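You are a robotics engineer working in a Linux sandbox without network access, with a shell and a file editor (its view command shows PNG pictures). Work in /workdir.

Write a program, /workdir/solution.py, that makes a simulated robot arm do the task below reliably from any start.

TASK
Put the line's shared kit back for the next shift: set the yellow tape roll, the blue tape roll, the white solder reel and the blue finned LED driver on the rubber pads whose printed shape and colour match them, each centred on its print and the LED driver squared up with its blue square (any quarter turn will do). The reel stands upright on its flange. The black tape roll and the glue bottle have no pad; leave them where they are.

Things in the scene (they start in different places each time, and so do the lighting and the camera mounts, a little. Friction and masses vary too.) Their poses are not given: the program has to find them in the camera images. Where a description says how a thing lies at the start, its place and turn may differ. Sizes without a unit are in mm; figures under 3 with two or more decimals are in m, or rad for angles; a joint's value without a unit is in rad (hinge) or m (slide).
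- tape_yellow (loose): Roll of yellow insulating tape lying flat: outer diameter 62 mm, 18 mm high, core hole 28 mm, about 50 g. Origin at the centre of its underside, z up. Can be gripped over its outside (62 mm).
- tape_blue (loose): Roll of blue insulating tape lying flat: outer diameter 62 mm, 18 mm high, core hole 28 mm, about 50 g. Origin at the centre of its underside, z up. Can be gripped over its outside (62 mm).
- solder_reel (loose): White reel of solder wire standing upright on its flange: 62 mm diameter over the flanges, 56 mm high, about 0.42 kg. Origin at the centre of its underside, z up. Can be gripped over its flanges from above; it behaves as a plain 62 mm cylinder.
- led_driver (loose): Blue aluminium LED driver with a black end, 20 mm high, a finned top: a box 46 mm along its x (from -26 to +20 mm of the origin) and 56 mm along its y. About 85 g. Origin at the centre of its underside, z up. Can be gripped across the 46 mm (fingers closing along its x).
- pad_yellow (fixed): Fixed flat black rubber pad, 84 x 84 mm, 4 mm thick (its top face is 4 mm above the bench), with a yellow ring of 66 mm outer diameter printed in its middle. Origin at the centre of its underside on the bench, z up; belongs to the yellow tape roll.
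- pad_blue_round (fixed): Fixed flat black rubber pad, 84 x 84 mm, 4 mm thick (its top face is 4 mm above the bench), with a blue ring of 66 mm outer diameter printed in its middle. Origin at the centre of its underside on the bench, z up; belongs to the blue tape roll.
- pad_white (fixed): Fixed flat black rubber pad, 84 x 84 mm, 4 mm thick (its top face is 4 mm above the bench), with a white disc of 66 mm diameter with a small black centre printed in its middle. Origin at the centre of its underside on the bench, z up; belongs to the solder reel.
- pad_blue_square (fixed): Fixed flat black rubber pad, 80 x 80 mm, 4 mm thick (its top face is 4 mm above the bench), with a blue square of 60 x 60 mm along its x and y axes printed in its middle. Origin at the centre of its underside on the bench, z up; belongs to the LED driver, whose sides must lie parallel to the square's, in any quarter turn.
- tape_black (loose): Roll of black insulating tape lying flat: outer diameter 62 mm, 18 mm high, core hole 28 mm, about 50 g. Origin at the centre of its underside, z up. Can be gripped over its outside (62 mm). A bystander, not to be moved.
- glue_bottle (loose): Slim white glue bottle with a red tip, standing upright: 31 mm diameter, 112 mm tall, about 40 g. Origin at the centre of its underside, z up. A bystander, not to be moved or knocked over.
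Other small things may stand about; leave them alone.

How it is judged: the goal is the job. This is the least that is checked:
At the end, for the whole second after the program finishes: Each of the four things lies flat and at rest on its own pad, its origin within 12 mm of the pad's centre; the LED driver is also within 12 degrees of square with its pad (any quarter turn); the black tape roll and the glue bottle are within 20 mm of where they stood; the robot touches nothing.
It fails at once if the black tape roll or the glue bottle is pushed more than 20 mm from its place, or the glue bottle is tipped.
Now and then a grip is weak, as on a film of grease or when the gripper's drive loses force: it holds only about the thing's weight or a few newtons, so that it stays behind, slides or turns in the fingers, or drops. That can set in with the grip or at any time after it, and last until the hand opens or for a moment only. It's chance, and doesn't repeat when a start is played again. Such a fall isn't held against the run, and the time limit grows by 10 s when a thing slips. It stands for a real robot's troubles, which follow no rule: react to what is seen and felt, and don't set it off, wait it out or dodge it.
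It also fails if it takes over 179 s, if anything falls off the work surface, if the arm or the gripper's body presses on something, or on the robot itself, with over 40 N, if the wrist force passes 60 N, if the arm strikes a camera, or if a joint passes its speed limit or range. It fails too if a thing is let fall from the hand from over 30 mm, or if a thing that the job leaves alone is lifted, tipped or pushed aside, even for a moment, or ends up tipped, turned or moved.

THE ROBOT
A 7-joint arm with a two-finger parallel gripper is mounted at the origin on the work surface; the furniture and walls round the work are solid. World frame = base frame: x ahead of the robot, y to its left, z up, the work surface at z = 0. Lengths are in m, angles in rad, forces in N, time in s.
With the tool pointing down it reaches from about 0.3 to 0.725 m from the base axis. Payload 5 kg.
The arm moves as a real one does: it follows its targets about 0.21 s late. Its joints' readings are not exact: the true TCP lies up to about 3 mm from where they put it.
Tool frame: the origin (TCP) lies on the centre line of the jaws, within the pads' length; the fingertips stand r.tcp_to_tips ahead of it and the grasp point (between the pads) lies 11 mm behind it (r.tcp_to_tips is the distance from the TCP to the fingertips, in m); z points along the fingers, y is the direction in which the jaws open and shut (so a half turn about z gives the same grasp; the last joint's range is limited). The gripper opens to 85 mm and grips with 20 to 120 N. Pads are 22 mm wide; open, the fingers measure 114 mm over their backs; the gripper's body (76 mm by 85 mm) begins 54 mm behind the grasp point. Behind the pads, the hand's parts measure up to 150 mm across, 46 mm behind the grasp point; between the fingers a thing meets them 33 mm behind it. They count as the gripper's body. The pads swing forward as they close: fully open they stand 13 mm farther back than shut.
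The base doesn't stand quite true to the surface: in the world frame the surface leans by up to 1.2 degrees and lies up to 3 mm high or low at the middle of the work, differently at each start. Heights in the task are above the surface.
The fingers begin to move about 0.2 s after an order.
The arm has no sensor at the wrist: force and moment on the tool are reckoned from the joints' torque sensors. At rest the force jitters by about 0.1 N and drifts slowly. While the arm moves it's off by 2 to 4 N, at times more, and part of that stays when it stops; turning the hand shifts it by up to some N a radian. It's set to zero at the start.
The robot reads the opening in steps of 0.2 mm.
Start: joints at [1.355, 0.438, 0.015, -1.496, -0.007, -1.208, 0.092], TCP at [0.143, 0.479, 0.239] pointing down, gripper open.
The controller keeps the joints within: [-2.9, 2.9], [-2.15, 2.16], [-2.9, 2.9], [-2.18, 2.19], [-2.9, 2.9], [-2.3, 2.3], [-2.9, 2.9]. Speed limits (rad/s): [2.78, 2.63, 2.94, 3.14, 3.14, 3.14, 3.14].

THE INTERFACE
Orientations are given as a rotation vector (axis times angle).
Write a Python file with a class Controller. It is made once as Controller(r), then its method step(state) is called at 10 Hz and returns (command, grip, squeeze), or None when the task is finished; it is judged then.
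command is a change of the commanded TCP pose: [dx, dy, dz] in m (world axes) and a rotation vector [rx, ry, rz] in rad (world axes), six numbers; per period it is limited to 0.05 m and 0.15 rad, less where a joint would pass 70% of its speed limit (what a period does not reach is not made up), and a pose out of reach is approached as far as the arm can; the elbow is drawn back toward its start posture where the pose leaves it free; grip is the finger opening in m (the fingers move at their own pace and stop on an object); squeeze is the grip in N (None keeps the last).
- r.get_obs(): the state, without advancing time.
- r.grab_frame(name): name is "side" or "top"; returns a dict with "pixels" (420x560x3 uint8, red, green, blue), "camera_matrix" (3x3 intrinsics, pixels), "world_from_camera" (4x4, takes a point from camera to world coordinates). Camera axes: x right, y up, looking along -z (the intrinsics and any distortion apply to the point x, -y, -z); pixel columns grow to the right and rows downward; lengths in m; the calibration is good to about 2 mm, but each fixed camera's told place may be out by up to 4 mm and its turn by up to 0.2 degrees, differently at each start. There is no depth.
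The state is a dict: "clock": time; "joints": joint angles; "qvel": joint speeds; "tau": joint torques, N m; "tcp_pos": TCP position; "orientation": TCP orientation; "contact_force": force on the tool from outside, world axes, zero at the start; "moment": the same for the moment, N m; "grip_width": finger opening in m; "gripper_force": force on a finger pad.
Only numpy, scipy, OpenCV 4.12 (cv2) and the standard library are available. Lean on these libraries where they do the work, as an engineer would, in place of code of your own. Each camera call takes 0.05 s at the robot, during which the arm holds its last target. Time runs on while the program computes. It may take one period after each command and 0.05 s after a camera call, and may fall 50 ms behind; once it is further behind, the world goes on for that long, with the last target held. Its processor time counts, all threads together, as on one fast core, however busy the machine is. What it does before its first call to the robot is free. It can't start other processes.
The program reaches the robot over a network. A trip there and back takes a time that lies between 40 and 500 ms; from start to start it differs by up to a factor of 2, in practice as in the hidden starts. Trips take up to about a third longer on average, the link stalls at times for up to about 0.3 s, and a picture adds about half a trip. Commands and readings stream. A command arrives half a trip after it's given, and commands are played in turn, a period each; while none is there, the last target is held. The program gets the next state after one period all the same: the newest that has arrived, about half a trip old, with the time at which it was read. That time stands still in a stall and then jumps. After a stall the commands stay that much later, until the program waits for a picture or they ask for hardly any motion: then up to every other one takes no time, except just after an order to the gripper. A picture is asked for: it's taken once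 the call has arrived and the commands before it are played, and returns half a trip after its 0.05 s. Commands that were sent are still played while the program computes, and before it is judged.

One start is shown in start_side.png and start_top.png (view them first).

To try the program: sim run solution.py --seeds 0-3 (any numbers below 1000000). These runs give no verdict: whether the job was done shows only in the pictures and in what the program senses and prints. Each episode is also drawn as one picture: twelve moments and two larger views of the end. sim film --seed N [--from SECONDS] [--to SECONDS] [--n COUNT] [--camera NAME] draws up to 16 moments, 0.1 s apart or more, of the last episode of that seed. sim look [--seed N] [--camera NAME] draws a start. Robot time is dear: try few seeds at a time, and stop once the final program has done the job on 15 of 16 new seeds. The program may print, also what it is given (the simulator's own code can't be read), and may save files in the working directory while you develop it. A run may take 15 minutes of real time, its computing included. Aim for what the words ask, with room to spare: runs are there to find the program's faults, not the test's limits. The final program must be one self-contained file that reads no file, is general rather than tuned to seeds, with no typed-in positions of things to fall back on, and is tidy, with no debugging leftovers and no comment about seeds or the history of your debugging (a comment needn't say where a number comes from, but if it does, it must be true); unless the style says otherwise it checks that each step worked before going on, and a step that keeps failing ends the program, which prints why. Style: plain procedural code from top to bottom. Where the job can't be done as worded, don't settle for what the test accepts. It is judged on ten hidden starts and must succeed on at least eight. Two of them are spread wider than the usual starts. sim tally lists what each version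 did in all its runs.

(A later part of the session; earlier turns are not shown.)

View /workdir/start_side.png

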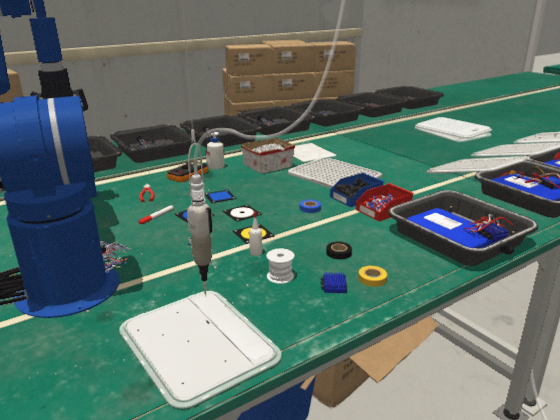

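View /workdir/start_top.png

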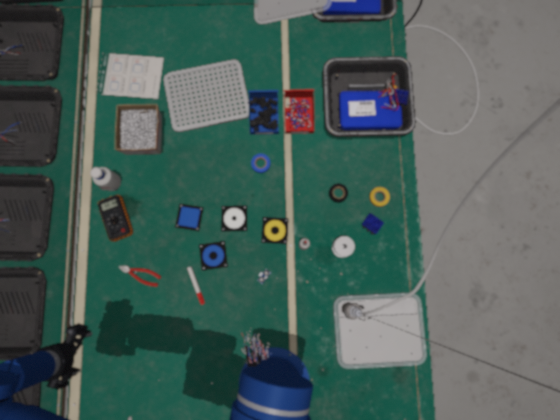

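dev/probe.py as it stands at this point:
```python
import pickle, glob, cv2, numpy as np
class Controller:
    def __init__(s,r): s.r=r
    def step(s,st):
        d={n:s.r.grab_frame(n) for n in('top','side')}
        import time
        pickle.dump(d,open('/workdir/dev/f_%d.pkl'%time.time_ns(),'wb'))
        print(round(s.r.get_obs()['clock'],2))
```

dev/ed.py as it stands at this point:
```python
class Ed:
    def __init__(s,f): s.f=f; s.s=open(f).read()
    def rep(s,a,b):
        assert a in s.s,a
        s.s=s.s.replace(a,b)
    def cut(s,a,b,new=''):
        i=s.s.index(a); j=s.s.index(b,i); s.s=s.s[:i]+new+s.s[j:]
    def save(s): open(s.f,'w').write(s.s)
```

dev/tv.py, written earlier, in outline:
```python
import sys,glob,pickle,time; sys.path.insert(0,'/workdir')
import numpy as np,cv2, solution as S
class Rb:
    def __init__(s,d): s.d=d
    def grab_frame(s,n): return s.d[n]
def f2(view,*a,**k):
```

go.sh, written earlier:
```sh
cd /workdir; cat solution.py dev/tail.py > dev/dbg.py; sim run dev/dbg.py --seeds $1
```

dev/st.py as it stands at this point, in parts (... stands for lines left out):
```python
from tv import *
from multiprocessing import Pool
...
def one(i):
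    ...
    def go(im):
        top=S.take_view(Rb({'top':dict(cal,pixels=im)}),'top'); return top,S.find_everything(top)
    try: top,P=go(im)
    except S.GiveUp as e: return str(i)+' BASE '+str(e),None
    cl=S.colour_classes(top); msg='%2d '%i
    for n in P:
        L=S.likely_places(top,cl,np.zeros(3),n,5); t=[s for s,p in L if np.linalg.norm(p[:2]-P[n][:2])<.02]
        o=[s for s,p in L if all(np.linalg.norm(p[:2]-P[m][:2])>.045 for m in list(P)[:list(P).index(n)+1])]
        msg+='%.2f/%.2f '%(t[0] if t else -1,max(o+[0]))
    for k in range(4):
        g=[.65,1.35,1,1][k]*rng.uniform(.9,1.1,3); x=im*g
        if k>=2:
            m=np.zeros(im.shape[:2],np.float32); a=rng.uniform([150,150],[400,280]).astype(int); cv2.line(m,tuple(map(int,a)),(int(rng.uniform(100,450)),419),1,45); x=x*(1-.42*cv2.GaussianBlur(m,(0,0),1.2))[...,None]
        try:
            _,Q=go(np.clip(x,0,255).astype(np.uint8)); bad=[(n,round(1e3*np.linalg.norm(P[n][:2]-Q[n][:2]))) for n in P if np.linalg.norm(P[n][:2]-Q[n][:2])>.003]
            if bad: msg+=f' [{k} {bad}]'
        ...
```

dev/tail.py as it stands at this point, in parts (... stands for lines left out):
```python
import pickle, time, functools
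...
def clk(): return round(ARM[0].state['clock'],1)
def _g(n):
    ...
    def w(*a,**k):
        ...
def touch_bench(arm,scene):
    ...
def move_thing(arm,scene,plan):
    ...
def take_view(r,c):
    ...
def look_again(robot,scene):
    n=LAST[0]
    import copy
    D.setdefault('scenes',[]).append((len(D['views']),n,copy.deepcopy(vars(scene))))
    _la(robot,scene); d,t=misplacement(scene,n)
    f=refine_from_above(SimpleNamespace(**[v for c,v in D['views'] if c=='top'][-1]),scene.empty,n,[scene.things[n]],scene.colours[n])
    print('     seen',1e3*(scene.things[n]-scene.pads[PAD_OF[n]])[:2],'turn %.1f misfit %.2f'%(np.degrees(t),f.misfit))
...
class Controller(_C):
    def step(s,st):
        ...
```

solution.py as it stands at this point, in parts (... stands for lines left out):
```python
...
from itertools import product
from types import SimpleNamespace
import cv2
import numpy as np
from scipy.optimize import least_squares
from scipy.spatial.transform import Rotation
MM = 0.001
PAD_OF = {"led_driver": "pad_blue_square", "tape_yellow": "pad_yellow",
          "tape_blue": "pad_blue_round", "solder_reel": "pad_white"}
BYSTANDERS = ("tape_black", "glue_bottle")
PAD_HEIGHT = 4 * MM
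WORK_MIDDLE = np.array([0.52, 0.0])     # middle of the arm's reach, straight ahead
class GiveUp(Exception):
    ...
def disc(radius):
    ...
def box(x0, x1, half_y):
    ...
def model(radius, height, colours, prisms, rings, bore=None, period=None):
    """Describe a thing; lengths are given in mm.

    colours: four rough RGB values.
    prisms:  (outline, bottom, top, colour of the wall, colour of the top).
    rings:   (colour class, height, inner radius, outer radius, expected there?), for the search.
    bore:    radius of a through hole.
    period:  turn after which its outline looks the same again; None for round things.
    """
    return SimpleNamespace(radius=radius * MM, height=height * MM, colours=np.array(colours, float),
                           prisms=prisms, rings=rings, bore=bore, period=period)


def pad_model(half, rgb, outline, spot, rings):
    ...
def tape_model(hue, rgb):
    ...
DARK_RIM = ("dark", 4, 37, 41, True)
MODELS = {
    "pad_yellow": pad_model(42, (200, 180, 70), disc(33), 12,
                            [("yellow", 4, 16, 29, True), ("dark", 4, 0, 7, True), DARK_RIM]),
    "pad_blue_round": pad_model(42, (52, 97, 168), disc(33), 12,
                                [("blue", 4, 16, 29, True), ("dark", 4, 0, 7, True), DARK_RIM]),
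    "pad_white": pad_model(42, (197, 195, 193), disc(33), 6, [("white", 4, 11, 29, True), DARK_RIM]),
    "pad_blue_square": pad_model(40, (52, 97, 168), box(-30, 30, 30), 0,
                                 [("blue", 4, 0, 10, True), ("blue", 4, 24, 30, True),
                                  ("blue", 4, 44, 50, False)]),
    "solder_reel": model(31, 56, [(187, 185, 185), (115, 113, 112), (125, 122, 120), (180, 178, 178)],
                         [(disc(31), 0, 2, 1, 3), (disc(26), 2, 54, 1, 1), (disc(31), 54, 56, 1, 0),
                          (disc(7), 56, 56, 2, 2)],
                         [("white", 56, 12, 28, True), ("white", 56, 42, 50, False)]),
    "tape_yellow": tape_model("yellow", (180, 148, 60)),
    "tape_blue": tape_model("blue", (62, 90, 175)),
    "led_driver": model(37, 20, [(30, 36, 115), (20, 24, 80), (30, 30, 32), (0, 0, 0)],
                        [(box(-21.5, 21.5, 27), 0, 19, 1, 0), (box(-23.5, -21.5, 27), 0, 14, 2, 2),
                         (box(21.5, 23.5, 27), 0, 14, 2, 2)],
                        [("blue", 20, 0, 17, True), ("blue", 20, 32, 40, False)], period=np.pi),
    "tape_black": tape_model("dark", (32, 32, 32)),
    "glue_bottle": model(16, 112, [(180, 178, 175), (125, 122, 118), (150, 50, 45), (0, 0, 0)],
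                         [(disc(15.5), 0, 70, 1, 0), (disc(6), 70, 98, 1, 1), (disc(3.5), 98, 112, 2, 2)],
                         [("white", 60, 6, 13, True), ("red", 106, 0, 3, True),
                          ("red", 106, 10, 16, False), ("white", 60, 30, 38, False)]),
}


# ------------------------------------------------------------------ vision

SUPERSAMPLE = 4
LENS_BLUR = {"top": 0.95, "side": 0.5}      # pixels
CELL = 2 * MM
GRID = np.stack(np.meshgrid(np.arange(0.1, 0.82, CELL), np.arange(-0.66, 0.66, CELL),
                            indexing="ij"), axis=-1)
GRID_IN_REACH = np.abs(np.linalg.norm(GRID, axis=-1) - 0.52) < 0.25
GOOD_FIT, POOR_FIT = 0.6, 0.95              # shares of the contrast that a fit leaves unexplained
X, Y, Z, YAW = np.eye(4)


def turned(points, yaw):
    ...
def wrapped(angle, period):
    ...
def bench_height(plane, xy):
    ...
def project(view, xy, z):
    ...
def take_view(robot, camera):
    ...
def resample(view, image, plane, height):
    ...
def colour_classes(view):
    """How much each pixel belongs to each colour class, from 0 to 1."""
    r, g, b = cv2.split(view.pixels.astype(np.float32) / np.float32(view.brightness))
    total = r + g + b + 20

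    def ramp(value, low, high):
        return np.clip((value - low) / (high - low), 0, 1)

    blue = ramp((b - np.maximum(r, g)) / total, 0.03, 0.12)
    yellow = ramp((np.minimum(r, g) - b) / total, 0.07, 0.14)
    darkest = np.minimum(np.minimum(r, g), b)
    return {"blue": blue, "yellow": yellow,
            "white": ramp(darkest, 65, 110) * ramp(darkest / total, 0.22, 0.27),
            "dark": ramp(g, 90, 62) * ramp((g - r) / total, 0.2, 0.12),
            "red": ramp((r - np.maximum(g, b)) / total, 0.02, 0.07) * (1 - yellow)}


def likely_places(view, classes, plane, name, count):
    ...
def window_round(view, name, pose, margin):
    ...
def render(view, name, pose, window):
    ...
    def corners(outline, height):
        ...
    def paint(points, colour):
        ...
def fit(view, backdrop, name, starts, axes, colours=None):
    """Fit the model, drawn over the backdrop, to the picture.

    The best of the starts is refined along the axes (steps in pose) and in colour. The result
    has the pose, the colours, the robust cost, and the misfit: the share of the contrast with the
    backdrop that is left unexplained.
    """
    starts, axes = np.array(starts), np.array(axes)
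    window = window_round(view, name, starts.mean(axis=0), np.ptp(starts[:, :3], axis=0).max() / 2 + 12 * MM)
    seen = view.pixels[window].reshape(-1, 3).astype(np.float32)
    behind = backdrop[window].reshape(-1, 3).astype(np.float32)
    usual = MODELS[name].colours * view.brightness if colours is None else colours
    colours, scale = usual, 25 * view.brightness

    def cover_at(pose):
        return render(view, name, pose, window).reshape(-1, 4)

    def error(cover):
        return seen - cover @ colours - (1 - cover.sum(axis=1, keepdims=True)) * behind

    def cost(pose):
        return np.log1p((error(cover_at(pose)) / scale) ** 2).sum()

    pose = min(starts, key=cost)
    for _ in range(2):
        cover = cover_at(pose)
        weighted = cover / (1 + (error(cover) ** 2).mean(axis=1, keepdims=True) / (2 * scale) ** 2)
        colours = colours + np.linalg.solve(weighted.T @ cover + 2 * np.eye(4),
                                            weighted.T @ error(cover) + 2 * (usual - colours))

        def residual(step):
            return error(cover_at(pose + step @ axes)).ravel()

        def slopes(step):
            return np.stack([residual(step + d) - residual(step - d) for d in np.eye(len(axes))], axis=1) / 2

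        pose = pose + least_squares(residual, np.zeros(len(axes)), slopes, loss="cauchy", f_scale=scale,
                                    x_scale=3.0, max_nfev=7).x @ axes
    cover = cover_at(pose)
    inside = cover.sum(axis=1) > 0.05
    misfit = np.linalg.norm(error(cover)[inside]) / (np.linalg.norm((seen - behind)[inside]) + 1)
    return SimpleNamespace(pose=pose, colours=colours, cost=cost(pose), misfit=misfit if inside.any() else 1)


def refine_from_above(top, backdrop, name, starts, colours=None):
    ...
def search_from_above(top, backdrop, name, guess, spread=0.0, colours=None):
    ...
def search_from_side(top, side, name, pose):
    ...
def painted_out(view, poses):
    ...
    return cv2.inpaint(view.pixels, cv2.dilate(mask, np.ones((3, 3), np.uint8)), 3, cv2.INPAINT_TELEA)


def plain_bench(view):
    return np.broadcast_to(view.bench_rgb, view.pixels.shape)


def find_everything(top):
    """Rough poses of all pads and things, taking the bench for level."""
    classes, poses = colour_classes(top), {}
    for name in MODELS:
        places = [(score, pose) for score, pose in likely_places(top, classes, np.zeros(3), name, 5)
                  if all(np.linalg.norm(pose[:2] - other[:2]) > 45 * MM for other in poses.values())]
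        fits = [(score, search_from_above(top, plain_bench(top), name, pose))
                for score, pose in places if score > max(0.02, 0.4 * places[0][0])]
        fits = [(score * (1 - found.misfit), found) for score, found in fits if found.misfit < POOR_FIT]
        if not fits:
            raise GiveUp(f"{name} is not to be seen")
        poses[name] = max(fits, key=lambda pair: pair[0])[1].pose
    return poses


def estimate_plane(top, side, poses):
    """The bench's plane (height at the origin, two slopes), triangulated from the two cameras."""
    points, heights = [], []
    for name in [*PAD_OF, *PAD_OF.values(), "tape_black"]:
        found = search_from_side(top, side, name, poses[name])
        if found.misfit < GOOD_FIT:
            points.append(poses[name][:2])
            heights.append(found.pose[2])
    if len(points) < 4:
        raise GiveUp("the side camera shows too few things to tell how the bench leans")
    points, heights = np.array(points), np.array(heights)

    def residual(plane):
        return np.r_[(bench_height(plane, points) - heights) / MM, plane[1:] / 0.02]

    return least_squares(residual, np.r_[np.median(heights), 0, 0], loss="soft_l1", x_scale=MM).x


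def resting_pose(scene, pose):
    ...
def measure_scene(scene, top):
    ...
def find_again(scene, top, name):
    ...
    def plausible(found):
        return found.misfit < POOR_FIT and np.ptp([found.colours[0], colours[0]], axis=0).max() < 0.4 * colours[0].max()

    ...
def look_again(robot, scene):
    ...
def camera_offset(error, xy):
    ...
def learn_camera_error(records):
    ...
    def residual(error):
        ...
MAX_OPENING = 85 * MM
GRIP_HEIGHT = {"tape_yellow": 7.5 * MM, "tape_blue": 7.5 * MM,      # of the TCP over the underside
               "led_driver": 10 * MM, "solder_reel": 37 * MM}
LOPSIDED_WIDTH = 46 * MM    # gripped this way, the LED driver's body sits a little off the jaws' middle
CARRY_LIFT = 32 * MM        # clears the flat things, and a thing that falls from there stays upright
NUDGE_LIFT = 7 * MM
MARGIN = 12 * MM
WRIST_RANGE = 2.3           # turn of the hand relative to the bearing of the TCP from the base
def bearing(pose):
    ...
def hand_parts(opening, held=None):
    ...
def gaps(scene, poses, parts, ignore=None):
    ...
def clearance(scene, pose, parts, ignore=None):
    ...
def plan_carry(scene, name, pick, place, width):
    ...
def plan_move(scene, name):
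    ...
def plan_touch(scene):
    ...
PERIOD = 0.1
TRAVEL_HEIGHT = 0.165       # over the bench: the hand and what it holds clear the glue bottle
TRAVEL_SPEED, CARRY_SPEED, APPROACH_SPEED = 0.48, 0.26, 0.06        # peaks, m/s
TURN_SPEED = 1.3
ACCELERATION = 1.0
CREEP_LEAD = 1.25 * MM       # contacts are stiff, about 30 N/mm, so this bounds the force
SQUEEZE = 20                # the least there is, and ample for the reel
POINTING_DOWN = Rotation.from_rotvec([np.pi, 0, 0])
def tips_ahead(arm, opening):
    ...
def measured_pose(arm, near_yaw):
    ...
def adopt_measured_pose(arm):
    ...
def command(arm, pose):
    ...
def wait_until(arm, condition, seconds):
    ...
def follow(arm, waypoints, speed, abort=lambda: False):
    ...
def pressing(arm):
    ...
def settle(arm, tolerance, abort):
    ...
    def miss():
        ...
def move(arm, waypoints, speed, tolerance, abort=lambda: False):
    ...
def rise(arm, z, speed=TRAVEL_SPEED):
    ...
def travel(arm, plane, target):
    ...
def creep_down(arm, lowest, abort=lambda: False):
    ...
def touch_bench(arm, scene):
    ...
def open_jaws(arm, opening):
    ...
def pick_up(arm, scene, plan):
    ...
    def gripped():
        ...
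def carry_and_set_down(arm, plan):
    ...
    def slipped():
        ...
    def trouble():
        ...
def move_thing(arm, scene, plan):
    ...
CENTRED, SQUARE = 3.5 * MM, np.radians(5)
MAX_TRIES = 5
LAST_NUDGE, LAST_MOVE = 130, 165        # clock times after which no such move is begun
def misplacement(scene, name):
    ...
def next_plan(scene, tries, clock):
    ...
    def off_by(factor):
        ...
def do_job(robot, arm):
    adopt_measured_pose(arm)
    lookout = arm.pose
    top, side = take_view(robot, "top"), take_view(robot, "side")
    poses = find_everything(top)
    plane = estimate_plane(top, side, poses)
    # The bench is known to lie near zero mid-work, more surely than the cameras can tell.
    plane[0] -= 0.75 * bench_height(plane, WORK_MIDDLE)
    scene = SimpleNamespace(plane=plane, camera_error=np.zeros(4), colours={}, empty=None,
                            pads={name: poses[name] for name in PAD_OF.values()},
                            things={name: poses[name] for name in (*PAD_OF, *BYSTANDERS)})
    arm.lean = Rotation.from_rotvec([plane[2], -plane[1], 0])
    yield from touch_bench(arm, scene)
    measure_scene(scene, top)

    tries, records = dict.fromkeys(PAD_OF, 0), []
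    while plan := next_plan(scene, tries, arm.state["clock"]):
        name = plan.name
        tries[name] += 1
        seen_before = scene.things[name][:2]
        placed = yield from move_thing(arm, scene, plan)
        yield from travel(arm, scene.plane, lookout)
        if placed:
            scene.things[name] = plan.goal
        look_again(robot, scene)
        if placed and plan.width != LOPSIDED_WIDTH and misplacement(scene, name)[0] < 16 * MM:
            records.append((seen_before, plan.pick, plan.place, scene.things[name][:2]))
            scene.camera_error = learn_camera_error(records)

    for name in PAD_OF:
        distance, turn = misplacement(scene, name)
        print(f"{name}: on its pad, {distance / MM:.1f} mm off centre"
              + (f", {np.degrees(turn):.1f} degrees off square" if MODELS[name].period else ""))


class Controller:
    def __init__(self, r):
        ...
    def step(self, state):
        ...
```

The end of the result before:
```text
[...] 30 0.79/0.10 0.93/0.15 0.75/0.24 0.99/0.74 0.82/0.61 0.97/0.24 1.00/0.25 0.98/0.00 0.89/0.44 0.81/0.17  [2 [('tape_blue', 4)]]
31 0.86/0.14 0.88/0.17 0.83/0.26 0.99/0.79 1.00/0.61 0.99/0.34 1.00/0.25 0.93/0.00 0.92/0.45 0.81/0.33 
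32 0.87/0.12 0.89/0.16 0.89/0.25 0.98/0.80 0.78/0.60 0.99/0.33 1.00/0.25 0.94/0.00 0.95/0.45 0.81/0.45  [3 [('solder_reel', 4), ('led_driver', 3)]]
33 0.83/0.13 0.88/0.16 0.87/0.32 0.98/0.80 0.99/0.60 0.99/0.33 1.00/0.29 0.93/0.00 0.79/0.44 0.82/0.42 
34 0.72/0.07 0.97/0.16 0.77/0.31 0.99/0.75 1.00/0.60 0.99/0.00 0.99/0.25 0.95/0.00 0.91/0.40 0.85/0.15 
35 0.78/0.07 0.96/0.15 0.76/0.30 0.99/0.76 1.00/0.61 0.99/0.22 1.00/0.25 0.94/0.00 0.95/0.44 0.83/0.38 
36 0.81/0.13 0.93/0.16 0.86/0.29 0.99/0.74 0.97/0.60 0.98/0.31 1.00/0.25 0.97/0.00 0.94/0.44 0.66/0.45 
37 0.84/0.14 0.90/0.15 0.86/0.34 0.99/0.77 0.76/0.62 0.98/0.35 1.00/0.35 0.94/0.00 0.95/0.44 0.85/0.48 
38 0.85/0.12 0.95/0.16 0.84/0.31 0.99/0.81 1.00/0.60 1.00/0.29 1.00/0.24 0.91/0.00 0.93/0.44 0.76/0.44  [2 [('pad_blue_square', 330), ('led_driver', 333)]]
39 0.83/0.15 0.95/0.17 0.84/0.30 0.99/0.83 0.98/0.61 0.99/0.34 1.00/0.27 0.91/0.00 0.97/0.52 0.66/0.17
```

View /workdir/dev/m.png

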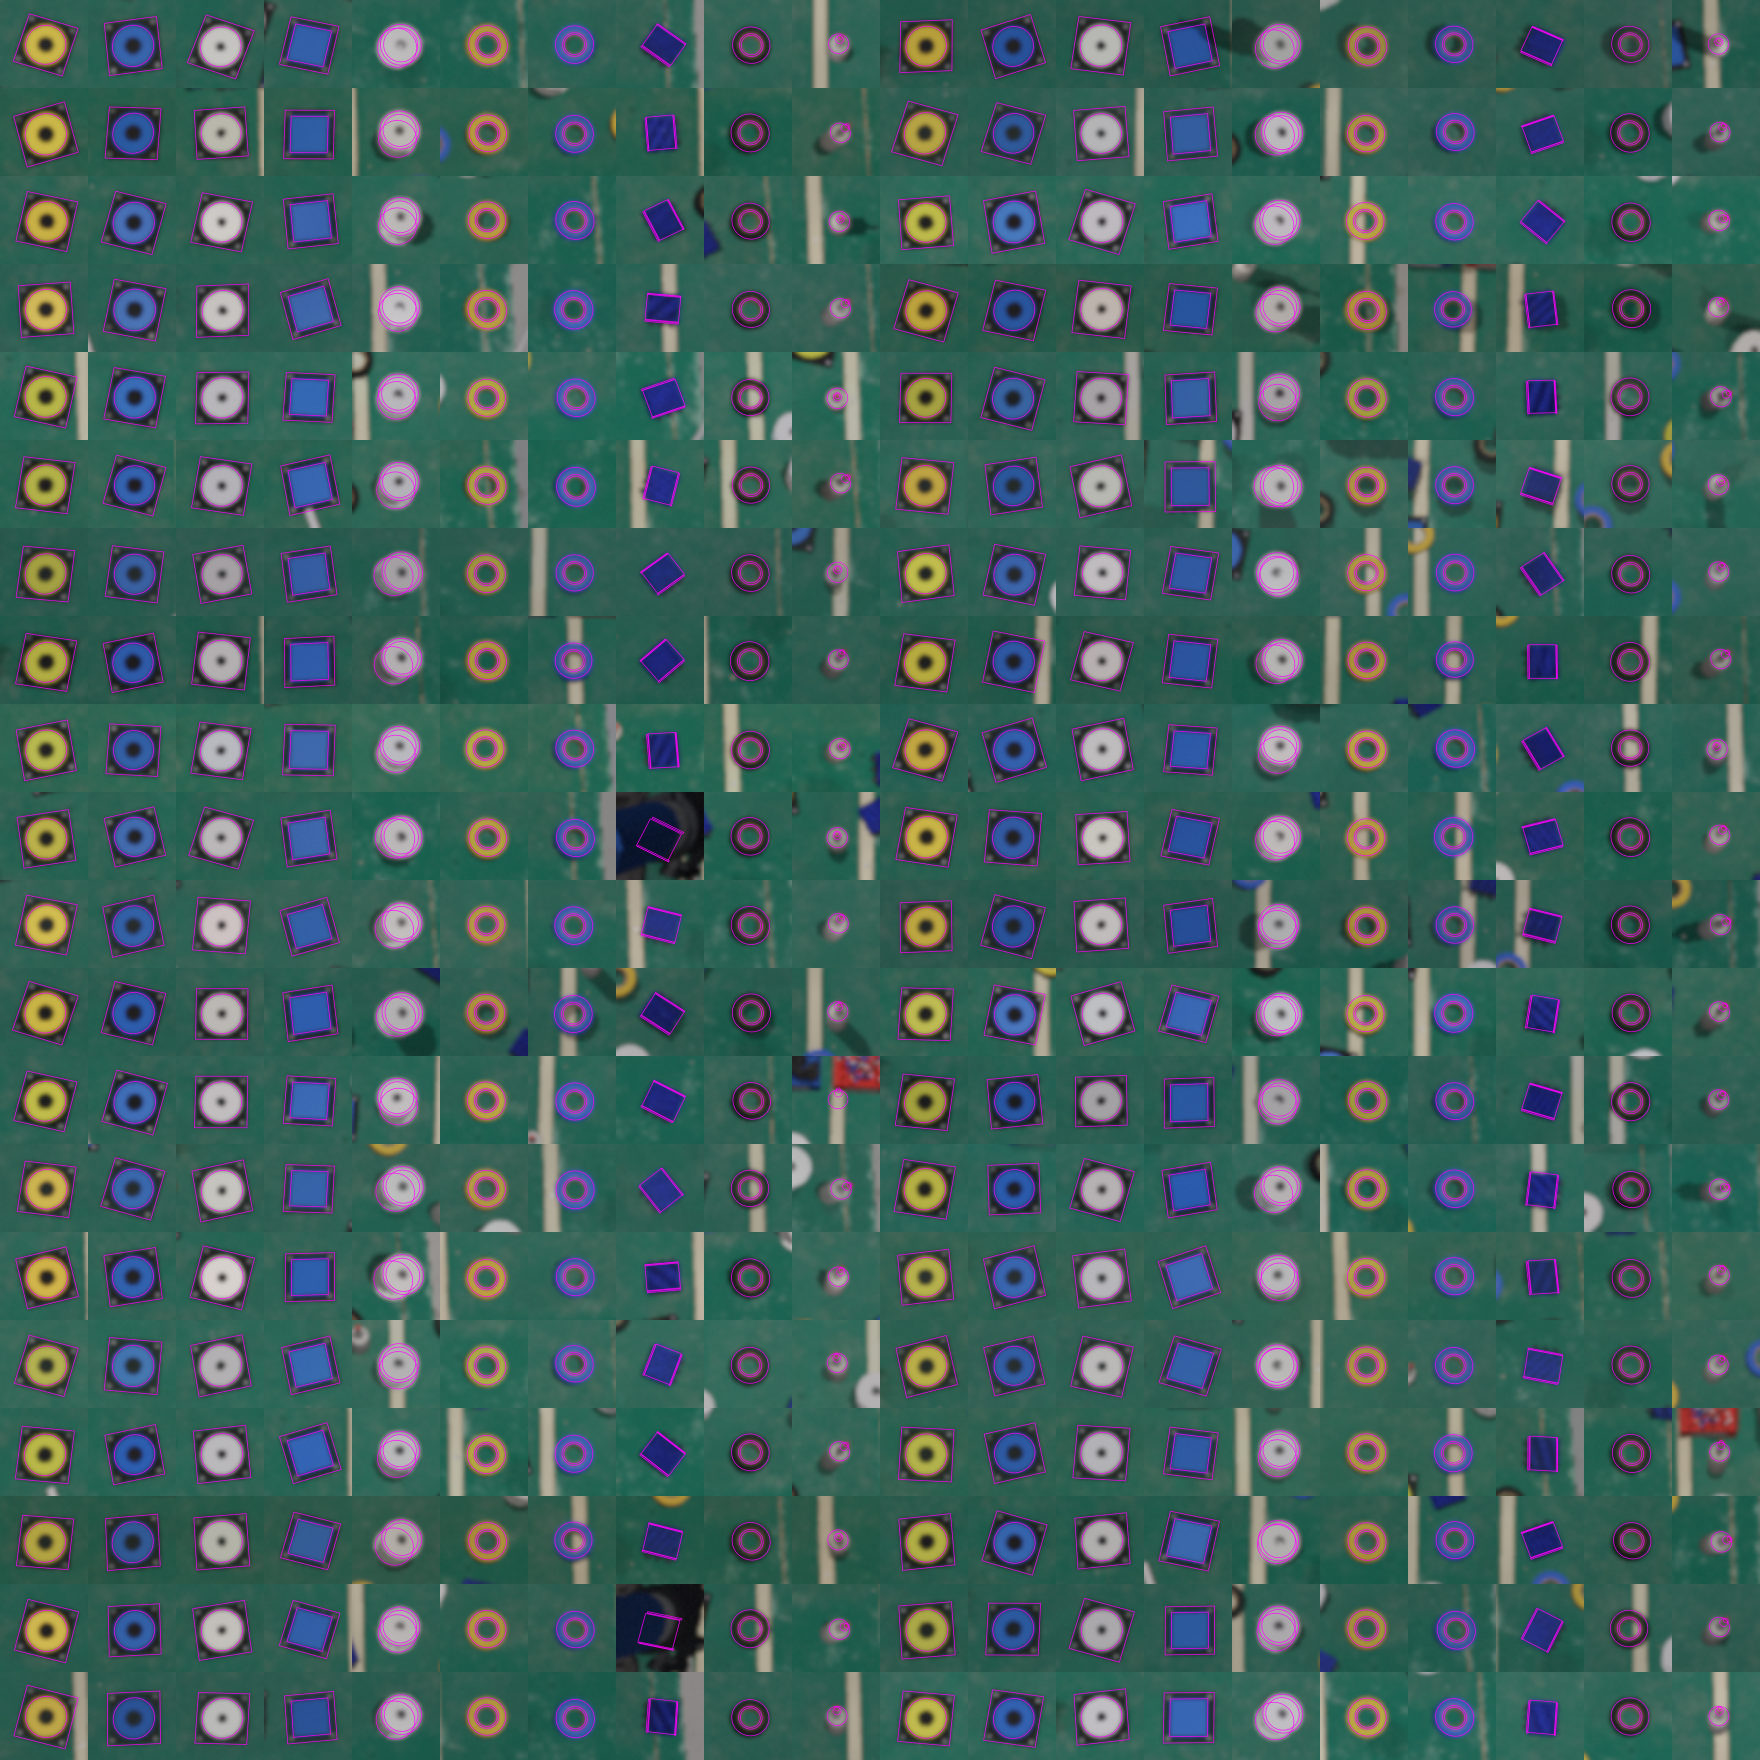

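```bash
cd /workdir; sim run dev/probe.py --seeds 6-19 | grep -c ran; python3 - <<'E'
import sys; sys.path.insert(0,'dev')
from ed import Ed
e=Ed('solution.py')
e.rep('''prisms=prisms, rings=rings, bore''','''prisms=prisms, rings=[*rings, ("green", 0, 62, 72, True)],
                           bore''')
e.rep('''    return {"blue": blue, "yellow": yellow,
''','''    return {"blue": blue, "yellow": yellow,
            "green": ramp((g - r) / total, 0.03, 0.1) * (1 - blue),
''')
e.rep("np.arange(0.1, 0.82, CELL)","np.arange(0.16, 0.82, CELL)")
e.rep('''    return SimpleNamespace(pose=pose, colours=colours, cost=cost(pose), misfit=misfit if inside.any() else 1)
''','''    return SimpleNamespace(pose=pose, colours=colours, misfit=misfit if inside.any() else 1.0,
                           off_colour=np.abs(colours[0] - usual[0]).max() / usual[0].max())
''')
e.rep('''has the pose, the colours, the robust cost, and the misfit: the share of the contrast with the
    backdrop that is left unexplained.''','''has the pose, the colours, the misfit (the share of the contrast with the backdrop that is left
    unexplained) and off_colour (by what share the main colour differs from the expected one).''')
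e.rep("np.ptp([found.colours[0], colours[0]], axis=0).max() < 0.4 * colours[0].max()","found.off_colour < 0.4")
e.cut("def find_everything","def estimate_plane",'''def find_everything(top, side):
    """Rough poses of all pads and things, taking the bench for level."""
    def likeness(found):
        return max(1 - found.misfit, 0.05) * np.exp(-(found.off_colour / 0.5) ** 2)

    classes, poses = colour_classes(top), {}
    for name in MODELS:
        places = [(score, pose) for score, pose in likely_places(top, classes, np.zeros(3), name, 6)
                  if all(np.linalg.norm(pose[:2] - other[:2]) > 45 * MM for other in poses.values())]
        best = 0.005
        for score, pose in places:
            if score < best:
                break
            found = search_from_above(top, plain_bench(top), name, pose)
            score *= likeness(found)
            if name == "glue_bottle":       # small from above, but plain to see from the side
                score *= likeness(search_from_side(top, side, name, found.pose))
            if score > best:
                best, poses[name] = score, found.pose
        if name not in poses:
            raise GiveUp(f"{name} is not to be seen")
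    return poses


''')
e.rep("poses = find_everything(top)","poses = find_everything(top, side)")
e.save()
E
cat > dev/st.py <<'E'
from tv import *
from multiprocessing import Pool
from types import SimpleNamespace as N
src=open('solution.py').read().replace("            if score > best:\n","            LOG.append((name,score,found.pose))\n            if score > best:\n")
LOG=[]; S.LOG=LOG; exec(src,S.__dict__)
def one(i):
    rng=np.random.default_rng(i); d=F[i]
    def go(a,b):
        top=S.take_view(Rb({'top':dict(d['top'],pixels=a)}),'top'); side=S.take_view(Rb({'side':dict(d['side'],pixels=b)}),'side'); return top,S.find_everything(top,side)
    im=d['top']['pixels']; sd=d['side']['pixels']; LOG.clear(); t=time.process_time()
    try: top,P=go(im,sd)
    except S.GiveUp as e: return str(i)+' BASE '+str(e),None
    msg='%2d %.1fs '%(i,time.process_time()-t)
    for n in P:
        s=sorted([s for m,s,p in LOG if m==n]+[0])[::-1]; msg+='%.2f/%.2f '%(s[0],s[1])
    for k in range(5):
        g=[.65,1.35,1,1,1][k]*rng.uniform(.9,1.1,3); x=im*g
        if k>=2:
            m=np.zeros(im.shape[:2],np.float32); a=rng.uniform([150,150],[400,280]).astype(int); cv2.line(m,tuple(map(int,a)),(int(rng.uniform(100,450)),419),1,45); x=x*(1-.42*cv2.GaussianBlur(m,(0,0),1.2))[...,None]
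        try:
            _,Q=go(np.clip(x,0,255).astype(np.uint8),np.clip(sd*g,0,255).astype(np.uint8)); bad=[(n,round(1e3*np.linalg.norm(P[n][:2]-Q[n][:2]))) for n in P if np.linalg.norm(P[n][:2]-Q[n][:2])>.003]
            if bad: msg+=f' [{k} {bad}]'
        except S.GiveUp as e: msg+=f' [{k} {e}]'
    return msg,np.hstack([cv2.resize(tile(top,n,p),(88,88),interpolation=cv2.INTER_AREA) for n,p in P.items()])
with Pool(4) as p: R=p.map(one,range(len(F)))
print('\n'.join(r[0] for r in R)); T=[r[1] if r[1] is not None else np.zeros((88,880,3),np.uint8) for r in R]; T.append(T[0]); h=len(T)//2
cv2.imwrite('dev/m.png',np.hstack([np.vstack(T[:h]),np.vstack(T[h:2*h])]))
E
export OMP_NUM_THREADS=1; python3 dev/st.py
```

View /workdir/dev/m.png

```text
14
 0 1.8s 0.69/0.00 0.83/0.00 0.62/0.00 0.88/0.00 0.93/0.00 0.84/0.00 0.85/0.00 0.63/0.00 0.75/0.00 0.16/0.00 
 1 1.8s 0.78/0.00 0.83/0.00 0.71/0.00 0.70/0.22 0.86/0.00 0.80/0.00 0.74/0.00 0.64/0.00 0.05/0.00 0.13/0.01  [2 [('tape_black', 736)]] [4 [('tape_black', 448)]]
 2 1.7s 0.73/0.00 0.83/0.00 0.48/0.00 0.89/0.00 0.83/0.00 0.60/0.00 0.80/0.00 0.74/0.00 0.60/0.00 0.26/0.00  [2 [('led_driver', 4)]]
 3 1.4s 0.77/0.00 0.83/0.00 0.71/0.00 0.86/0.00 0.90/0.00 0.59/0.00 0.44/0.00 0.53/0.00 0.52/0.00 0.27/0.00 
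 4 1.5s 0.67/0.00 0.81/0.00 0.74/0.00 0.87/0.00 0.91/0.00 0.56/0.00 0.86/0.00 0.76/0.00 0.75/0.00 0.33/0.00 
 5 1.8s 0.66/0.00 0.79/0.00 0.65/0.00 0.88/0.00 0.88/0.00 0.47/0.00 0.64/0.00 0.73/0.00 0.61/0.00 0.31/0.00 
 6 1.9s 0.72/0.00 0.78/0.00 0.73/0.00 0.48/0.05 0.91/0.00 0.76/0.00 0.55/0.00 0.36/0.00 0.19/0.00 0.29/0.00  [3 [('tape_blue', 3)]]
 7 1.3s 0.70/0.00 0.79/0.00 0.38/0.00 0.87/0.00 0.57/0.00 0.83/0.00 0.82/0.00 0.68/0.00 0.08/0.00 0.20/0.01 
 8 1.4s 0.69/0.00 0.30/0.00 0.66/0.00 0.86/0.00 0.90/0.00 0.58/0.00 0.39/0.00 0.75/0.00 0.17/0.00 0.29/0.00  [3 tape_black is not to be seen]
 9 1.4s 0.74/0.00 0.81/0.00 0.72/0.00 0.85/0.00 0.87/0.00 0.75/0.00 0.78/0.00 0.68/0.00 0.27/0.00 0.16/0.00  [2 glue_bottle is not to be seen]
10 1.8s 0.67/0.00 0.82/0.00 0.61/0.00 0.87/0.00 0.59/0.00 0.74/0.00 0.35/0.00 0.39/0.00 0.65/0.00 0.21/0.00 
11 1.8s 0.78/0.00 0.82/0.00 0.64/0.00 0.86/0.00 0.90/0.00 0.53/0.00 0.40/0.00 0.74/0.00 0.76/0.00 0.32/0.00 
12 1.7s 0.70/0.00 0.33/0.00 0.66/0.00 0.85/0.00 0.89/0.00 0.54/0.00 0.63/0.00 0.71/0.00 0.63/0.00 0.24/0.00  [2 tape_black is not to be seen]
13 2.0s 0.75/0.00 0.79/0.00 0.75/0.00 0.88/0.00 0.91/0.00 0.80/0.00 0.60/0.00 0.32/0.00 0.68/0.00 0.16/0.00  [2 [('solder_reel', 7)]]
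14 1.8s 0.72/0.00 0.80/0.00 0.72/0.00 0.87/0.00 0.90/0.00 0.83/0.00 0.74/0.00 0.72/0.00 0.15/0.00 0.32/0.00 
15 1.8s 0.70/0.00 0.81/0.00 0.71/0.00 0.89/0.00 0.81/0.00 0.83/0.00 0.64/0.00 0.75/0.00 0.51/0.00 0.17/0.01  [2 [('solder_reel', 4)]] [4 [('solder_reel', 328), ('glue_bottle', 295)]]
16 1.3s 0.69/0.00 0.79/0.00 0.67/0.00 0.82/0.00 0.86/0.00 0.82/0.00 0.40/0.00 0.74/0.00 0.67/0.00 0.39/0.00  [2 glue_bottle is not to be seen]
17 1.6s 0.64/0.00 0.85/0.00 0.63/0.00 0.89/0.00 0.86/0.00 0.80/0.00 0.85/0.00 0.37/0.00 0.37/0.00 0.30/0.00 
18 1.5s 0.72/0.00 0.80/0.00 0.72/0.00 0.86/0.00 0.90/0.00 0.72/0.00 0.42/0.00 0.52/0.00 0.61/0.00 0.14/0.01 
19 1.6s 0.68/0.00 0.78/0.00 0.71/0.00 0.85/0.00 0.75/0.00 0.78/0.00 0.64/0.00 0.76/0.00 0.62/0.00 0.09/0.00  [2 [('led_driver', 5)]]
20 1.8s 0.66/0.00 0.84/0.00 0.63/0.00 0.89/0.00 0.82/0.00 0.72/0.00 0.45/0.00 0.71/0.00 0.13/0.00 0.24/0.01 
21 1.6s 0.67/0.00 0.82/0.00 0.67/0.00 0.84/0.00 0.75/0.00 0.69/0.00 0.83/0.00 0.50/0.00 0.66/0.00 0.33/0.00  [3 [('glue_bottle', 382)]]
22 1.9s 0.64/0.00 0.79/0.00 0.69/0.00 0.88/0.00 0.54/0.00 0.84/0.00 0.83/0.00 0.75/0.00 0.41/0.00 0.19/0.00 
23 1.8s 0.69/0.00 0.82/0.00 0.66/0.00 0.90/0.00 0.84/0.00 0.71/0.00 0.39/0.00 0.68/0.00 0.47/0.00 0.14/0.01  [4 glue_bottle is not to be seen]
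24 1.9s 0.68/0.00 0.82/0.00 0.75/0.00 0.78/0.26 0.90/0.00 0.64/0.00 0.54/0.00 0.76/0.00 0.73/0.00 0.34/0.00  [2 [('led_driver', 3)]] [3 [('tape_blue', 3)]]
25 1.7s 0.66/0.00 0.83/0.00 0.67/0.00 0.81/0.00 0.75/0.00 0.82/0.00 0.86/0.00 0.32/0.00 0.09/0.00 0.40/0.00  [3 [('led_driver', 3)]]
26 1.8s 0.42/0.00 0.82/0.00 0.57/0.00 0.87/0.00 0.88/0.00 0.77/0.00 0.83/0.00 0.46/0.00 0.79/0.00 0.15/0.01
```

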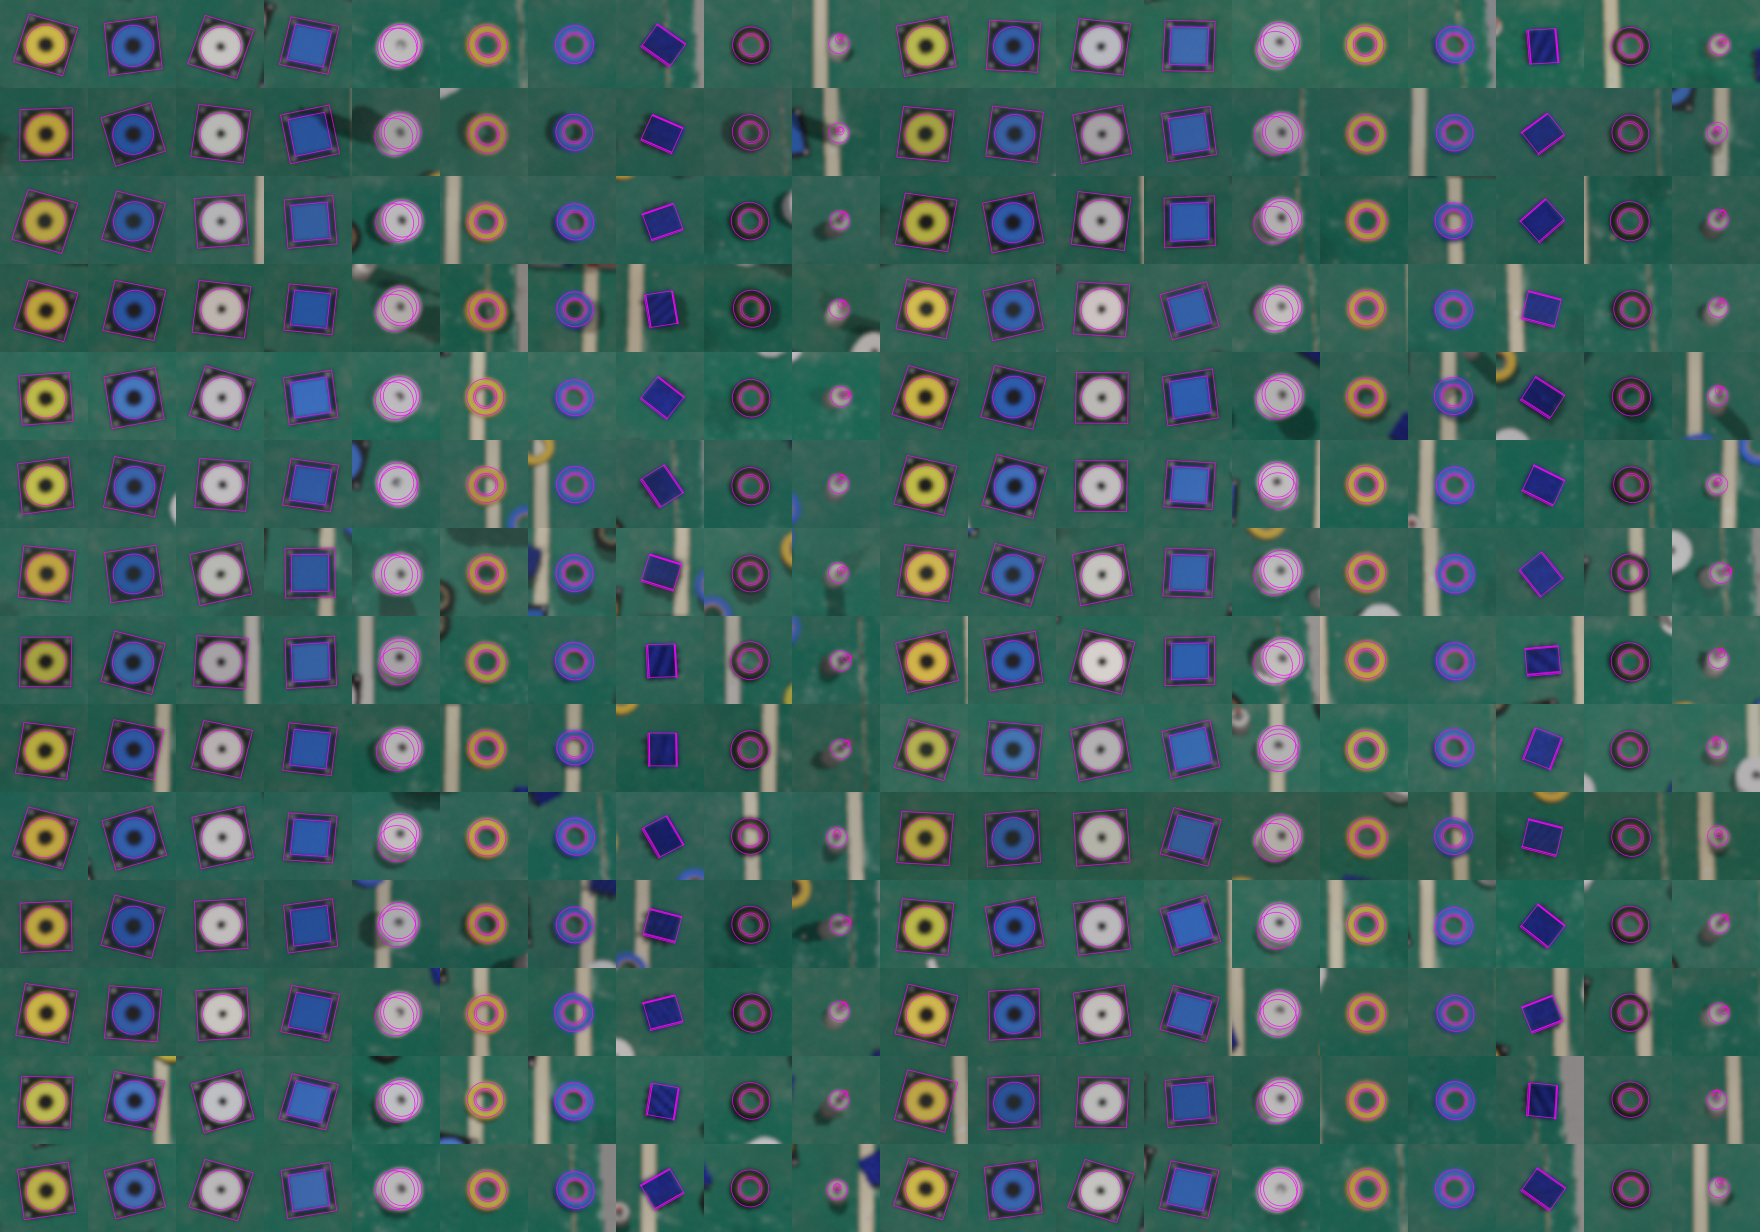

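```bash
cd /workdir; python3 - <<'E'
import sys; sys.path.insert(0,'dev')
from ed import Ed
e=Ed('solution.py')
e.rep("/ usual[0].max())","/ max(usual[0].max(), 100))")
e.rep("ramp(darkest, 65, 110)","ramp(darkest, 55, 95)")
e.rep("best = 0.005","best = 0.002")
e.save()
e=Ed('dev/tail.py')
e.rep("    print('     seen'","    top=SimpleNamespace(**[v for c,v in D['views'] if c=='top'][-1]); by=[1e3*np.linalg.norm((refine_from_above(top,scene.empty,b,[scene.things[b]],scene.colours[b]).pose-scene.things[b])[:2]) for b in BYSTANDERS]\n    print('     bystanders',np.array(by),'seen'")
e.save()
E
OMP_NUM_THREADS=1 python3 dev/st.py | grep '\[' | cut -c1-8,108-; sh dev/go.sh 6-11
```

```text
 2 1.9s   [2 [('led_driver', 4)]]
 6 1.8s   [3 [('tape_blue', 3)]]
 8 1.9s   [3 [('tape_black', 419)]]
12 1.8s   [2 [('tape_black', 639)]]
13 2.1s   [2 [('solder_reel', 5)]]
15 2.0s   [2 [('solder_reel', 3)]]
19 1.8s   [2 [('led_driver', 5)]]
24 2.0s   [2 [('led_driver', 3)]] [3 [('tape_blue', 3)]]
25 1.7s   [3 [('led_driver', 3)]]
seed 6: ran (133.38 s, 1.6 s of it while the program computed)
  peaks (forces smoothed over 0.04 s; joint_speed as a share of its limit): {'wrist_N': 35.56, 'joint_speed': 0.3}
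  printed:
    0.0 10.6 touch corr -0.6 [-0.7  0.2] 72738951.pkl
    10.6 28.0 tape_blue True pick [ 624.4 -119.3    6.8   15. ] place [545.5  22.5  12.3  15. ] w 0.062 c0.3 lift 32 off [0. 0. 0. 0.] Fmax 29 @27.8
         bystanders [0. 0.] seen [ 0.1 -3.4] turn 0.0 misfit 0.40
    31.5 59.0 solder_reel True pick [ 452.8 -385.9   37.4   15. ] place [659.6 168.7  40.9  15. ] w 0.062 c0.5 lift 32 off [ 0.8 -3.1  2.1  0.1] Fmax 17 @58.3
         bystanders [0. 0.] seen [ 3.6 -0.4] turn 0.0 misfit 0.17
    62.3 83.8 led_driver True pick [ 643.5 -256.3    8.6   37.8] place [488.2 176.4  16.    9.9] w 0.056 c0.6 lift 32 off [ 0.8 -3.3 -3.2  1.3] Fmax 32 @83.4
         bystanders [0. 0.] seen [-0.1 -0.7] turn 0.4 misfit 0.24
    86.8 109.6 tape_yellow True pick [ 463.3 -264.8    8.2   15. ] place [504.6 336.2  13.9  15. ] w 0.062 c0.7 lift 32 off [ 0.1 -3.7 -2.9  1.2] Fmax 26 @109.3
         bystanders [0. 0.] seen [-1.  -0.9] turn 0.0 misfit 0.43
    112.5 128.4 solder_reel True pick [662.4 169.4  40.9  15. ] place [658.8 169.8  40.9  15. ] w 0.062 c0.0 lift 7 off [ 0.7 -3.8 -2.1  0.8] Fmax 11 @127.8
         bystanders [0. 0.] seen [0.2 0.6] turn 0.0 misfit 0.19
    led_driver: on its pad, 0.7 mm off centre, 0.4 degrees off square
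    tape_yellow: on its pad, 1.5 mm off centre
    tape_blue: on its pad, 3.4 mm off centre
    solder_reel: on its pad, 0.6 mm off centre
seed 7: ran (113.17 s, 2.38 s of it while the program computed)
  peaks (forces smoothed over 0.04 s; joint_speed as a share of its limit): {'wrist_N': 36.41, 'joint_speed': 0.36}
  printed:
    0.0 10.2 touch corr 0.1 [0.4 1. ] 42094590.pkl
    10.2 30.2 tape_blue True pick [717.7 -55.8   8.3  15. ] place [631.2 145.4  15.   15. ] w 0.062 c0.3 lift 32 off [0. 0. 0. 0.] Fmax 23 @29.5
         bystanders [0.  0.1] seen [-0.1 -2.4] turn 0.0 misfit 0.35
    33.6 56.3 tape_yellow True pick [ 436.3 -249.2    3.1   15. ] place [553.2 369.5  18.3  15. ] w 0.062 c0.3 lift 32 off [ 0.6 -2.3  1.9 -0. ] Fmax 20 @55.7
         bystanders [0.  0.1] seen [2.6 1.7] turn 0.0 misfit 0.32
    59.3 83.7 solder_reel True pick [ 589.1 -386.8   31.3   15. ] place [441.8  17.3  41.1  15. ] w 0.062 c0.4 lift 32 off [ 0.5 -1.8 -1.7  1.8] Fmax 34 @83.4
         bystanders [0.  0.1] seen [ 1.6 -0.2] turn 0.0 misfit 0.28
    86.8 108.4 led_driver True pick [ 547.1 -159.5    7.8   40.7] place [519.1 246.5  18.5   1.9] w 0.056 c0.5 lift 32 off [ 0.5 -1.9 -2.5  1.4] Fmax 25 @107.7
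         bystanders [0.  0.1] seen [0.8 0. ] turn 0.2 misfit 0.24
    led_driver: on its pad, 0.8 mm off centre, 0.2 degrees off square
    tape_yellow: on its pad, 3.1 mm off centre
    tape_blue: on its pad, 2.4 mm off centre
    solder_reel: on its pad, 1.6 mm off centre
seed 8: ran (132.64 s, 2.25 s of it while the program computed)
  peaks (forces smoothed over 0.04 s; joint_speed as a share of its limit): {'wrist_N': 29.05, 'joint_speed': 0.35}
  printed:
    0.0 12.1 touch corr -0.4 [-0.6 -0.2] 17358862.pkl
    12.1 30.4 tape_yellow True pick [501.8  45.8   6.4  15. ] place [528.7 212.5   9.4  15. ] w 0.062 c0.3 lift 32 off [0. 0. 0. 0.] Fmax 19 @29.6
         bystanders [0. 0.] seen [-1.5 -3.2] turn 0.0 misfit 0.45
    33.6 59.4 solder_reel True pick [ 624.3 -191.8   35.7   15. ] place [529.7 349.5  38.3  15. ] w 0.062 c0.4 lift 32 off [ 0.7 -2.7  6.4 -0.9] Fmax 11 @58.8
         bystanders [0. 0.] seen [6.9 1.3] turn 0.0 misfit 0.17
    62.2 76.2 solder_reel True pick [532.7 350.4  38.3  15. ] place [525.8 349.1  38.3  15. ] w 0.062 c0.0 lift 7 off [ 0.6 -2.3 -5.2 -0.7] Fmax 16 @75.9
         bystanders [0. 0.] seen [-0.3  0.6] turn 0.0 misfit 0.21
    79.0 102.5 tape_blue True pick [ 563.  -418.2    7.8   15. ] place [668.3  72.    8.6  15. ] w 0.062 c0.3 lift 32 off [ 0.5 -2.1 -5.1 -0.5] Fmax 24 @102.1
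         bystanders [0. 0.] seen [0.3 0. ] turn 0.0 misfit 0.34
    106.2 127.8 led_driver True pick [ 426.9 -278.5   11.1   91.8] place [406.9 177.2  13.3  87.3] w 0.056 c1.4 lift 89 off [ 0.5 -2.1 -5.4 -0.3] Fmax 26 @127.4
         bystanders [0. 0.] seen [0.7 0.5] turn 0.4 misfit 0.26
    led_driver: on its pad, 0.8 mm off centre, 0.4 degrees off square
    tape_yellow: on its pad, 3.5 mm off centre
    tape_blue: on its pad, 0.3 mm off centre
    solder_reel: on its pad, 0.6 mm off centre
seed 9: ran (112.87 s, 2.06 s of it while the program computed)
  peaks (forces smoothed over 0.04 s; joint_speed as a share of its limit): {'wrist_N': 32.32, 'joint_speed': 0.29}
  printed:
    0.0 10.3 touch corr -2.0 [-1.  -0.1] 29551539.pkl
    10.3 30.5 tape_blue True pick [ 535.2 -432.7    5.2   15. ] place [662.8  91.3   6.2  15. ] w 0.062 c0.3 lift 32 off [0. 0. 0. 0.] Fmax 17 @16.6
         bystanders [0.  0.2] seen [ 1.9 -2.6] turn 0.0 misfit 0.38
    33.9 61.1 solder_reel True pick [ 370.5 -268.4   37.2   15. ] place [613.7 290.4  36.1  15. ] w 0.062 c0.4 lift 32 off [ 0.6 -2.4 -2.3  0.1] Fmax 17 @60.8
         bystanders [0.1 0.2] seen [1.3 1.3] turn 0.0 misfit 0.23
    64.1 85.2 tape_yellow True pick [ 495.5 -282.     5.6   45. ] place [540.4 100.9   8.2  45. ] w 0.062 c0.5 lift 32 off [ 0.5 -2.1 -2.9  1.6] Fmax 15 @84.7
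         bystanders [0.  0.1] seen [ 1.6 -2.6] turn 0.0 misfit 0.49
    88.5 107.0 led_driver True pick [500.7 -78.8   7.6 -58.3] place [478.8 217.7  11.4 -80.2] w 0.046 c2.3 lift 32 off [ 4.9 -1.1 -2.7  1.4] Fmax 12 @106.8
         bystanders [0.  0.1] seen [-0.4  0.3] turn 1.2 misfit 0.24
    led_driver: on its pad, 0.5 mm off centre, 1.2 degrees off square
    tape_yellow: on its pad, 3.1 mm off centre
    tape_blue: on its pad, 3.2 mm off centre
    solder_reel: on its pad, 1.9 mm off centre
seed 10: ran (146.88 s, 2.0 s of it while the program computed)
  peaks (forces smoothed over 0.04 s; joint_speed as a share of its limit): {'wrist_N': 26.35, 'joint_speed': 0.29}
  printed:
    0.0 10.0 touch corr -1.4 [-1.3  0.8] 98091039.pkl
    10.0 28.2 tape_yellow True pick [690.2  21.8   3.8  15. ] place [563.2 126.6  12.2  15. ] w 0.062 c0.3 lift 32 off [0. 0. 0. 0.] Fmax 17 @27.6
         bystanders [0. 0.] seen [-1.9 -2.2] turn 0.0 misfit 0.38
    31.4 54.8 tape_blue True pick [ 473.1 -231.5    5.    15. ] place [517.2 296.1  15.8  15. ] w 0.062 c0.4 lift 32 off [ 0.5 -2.1  6.   0.9] Fmax 25 @54.2
         bystanders [0. 0.] seen [5.5 2.4] turn 0.0 misfit 0.21
    57.9 83.2 solder_reel True pick [ 556.  -364.6   30.7   15. ] place [418.9 181.   45.8  15. ] w 0.062 c0.4 lift 32 off [ 0.4 -1.4 -3.9  3.1] Fmax 6 @79.4
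         bystanders [0. 0.] seen [2.8 1.1] turn 0.0 misfit 0.19
    86.0 105.9 led_driver True pick [426.2 -96.9  10.6 -11.4] place [678.7 195.2  13.   14.7] w 0.056 c0.5 lift 32 off [ 0.2 -0.9 -6.8  1.4] Fmax 20 @105.3
         bystanders [0. 0.] seen [-2.6  0.6] turn 5.3 misfit 0.23
    109.3 123.5 tape_blue True pick [521.3 297.6  15.7  15. ] place [515.8 295.2  15.8  15. ] w 0.062 c0.0 lift 7 off [-1.6 -1.  -5.9  0.3] Fmax 25 @123.1
         bystanders [0. 0.] seen [-1.3 -1.2] turn 0.0 misfit 0.34
    126.5 141.6 led_driver True pick [677.9 196.1  13.    8.5] place [680.7 195.6  13.   14.7] w 0.056 c0.0 lift 7 off [-1.4 -1.1 -6.   0. ] Fmax 10 @141.1
         bystanders [0. 0.] seen [0.5 1.5] turn 1.8 misfit 0.20
    led_driver: on its pad, 1.6 mm off centre, 1.8 degrees off square
    tape_yellow: on its pad, 2.9 mm off centre
    tape_blue: on its pad, 1.9 mm off centre
    solder_reel: on its pad, 3.1 mm off centre
seed 11: ran (142.29 s, 2.26 s of it while the program computed)
  peaks (forces smoothed over 0.04 s; joint_speed as a share of its limit): {'wrist_N': 32.85, 'joint_speed': 0.31}
  printed:
    0.0 12.9 touch corr -5.7 [ 0.7 -0.4] 44037396.pkl
    tape_yellow: slipped out of the fingers
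    12.9 20.2 tape_yellow False pick [ 625.1 -261.1    5.8   30. ] place [573.7 224.5   5.9  30. ] w 0.062 c0.8 lift 32 off [0. 0. 0. 0.] Fmax 3 @13.6
         bystanders [0. 0.] seen [  41.7 -471.7] turn 0.0 misfit 0.18
    24.2 51.0 tape_yellow True pick [ 615.4 -247.3    5.6   30. ] place [573.7 224.5   5.9  30. ] w 0.062 c0.8 lift 32 off [0. 0. 0. 0.] Fmax 17 @50.2
         bystanders [0. 0.] seen [-1.8 -2.5] turn 0.0 misfit 0.33
    54.1 73.1 tape_blue True pick [540.6 -66.4   3.5 -15. ] place [441.9 186.    4.5 -15. ] w 0.062 c0.8 lift 32 off [ 0.9 -1.6  5.4 -0.8] Fmax 34 @72.7
         bystanders [0. 0.] seen [ 1.3 -2.4] turn 0.0 misfit 0.40
    76.2 99.5 solder_reel True pick [ 477.6 -270.9   33.6   15. ] place [622.6  49.7  37.2  15. ] w 0.062 c0.5 lift 32 off [-1.7 -2.6  3.6 -3.2] Fmax 19 @99.2
         bystanders [0. 0.] seen [2.7 0.9] turn 0.0 misfit 0.24
    103.0 123.5 led_driver True pick [ 567.8 -331.9    8.1  -33.5] place [506.8 344.7   6.7  10. ] w 0.056 c1.2 lift 32 off [-2.2 -2.7  2.  -1.6] Fmax 19 @123.0
         bystanders [0. 0.] seen [ 1.7 -2.3] turn 0.6 misfit 0.20
    126.4 137.5 tape_yellow True pick [573.9 225.6   5.9  15. ] place [576.2 228.2   5.9  15. ] w 0.062 c0.0 lift 7 off [-2.2 -2.9  0.5 -3.9] Fmax 26 @137.2
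         bystanders [0. 0.] seen [0.5 0.1] turn 0.0 misfit 0.42
    led_driver: on its pad, 2.8 mm off centre, 0.7 degrees off square
    tape_yellow: on its pad, 0.5 mm off centre
    tape_blue: on its pad, 2.9 mm off centre
    solder_reel: on its pad, 2.9 mm off centre
seed 6 drawn, picture: /workdir/pics/film_42_6.png
seed 7 drawn, picture: /workdir/pics/film_42_7.png
seed 8 drawn, picture: /workdir/pics/film_42_8.png
seed 9 drawn, picture: /workdir/pics/film_42_9.png
seed 10 drawn, picture: /workdir/pics/film_42_10.png
seed 11 drawn, picture: /workdir/pics/film_42_11.png
6 run
```

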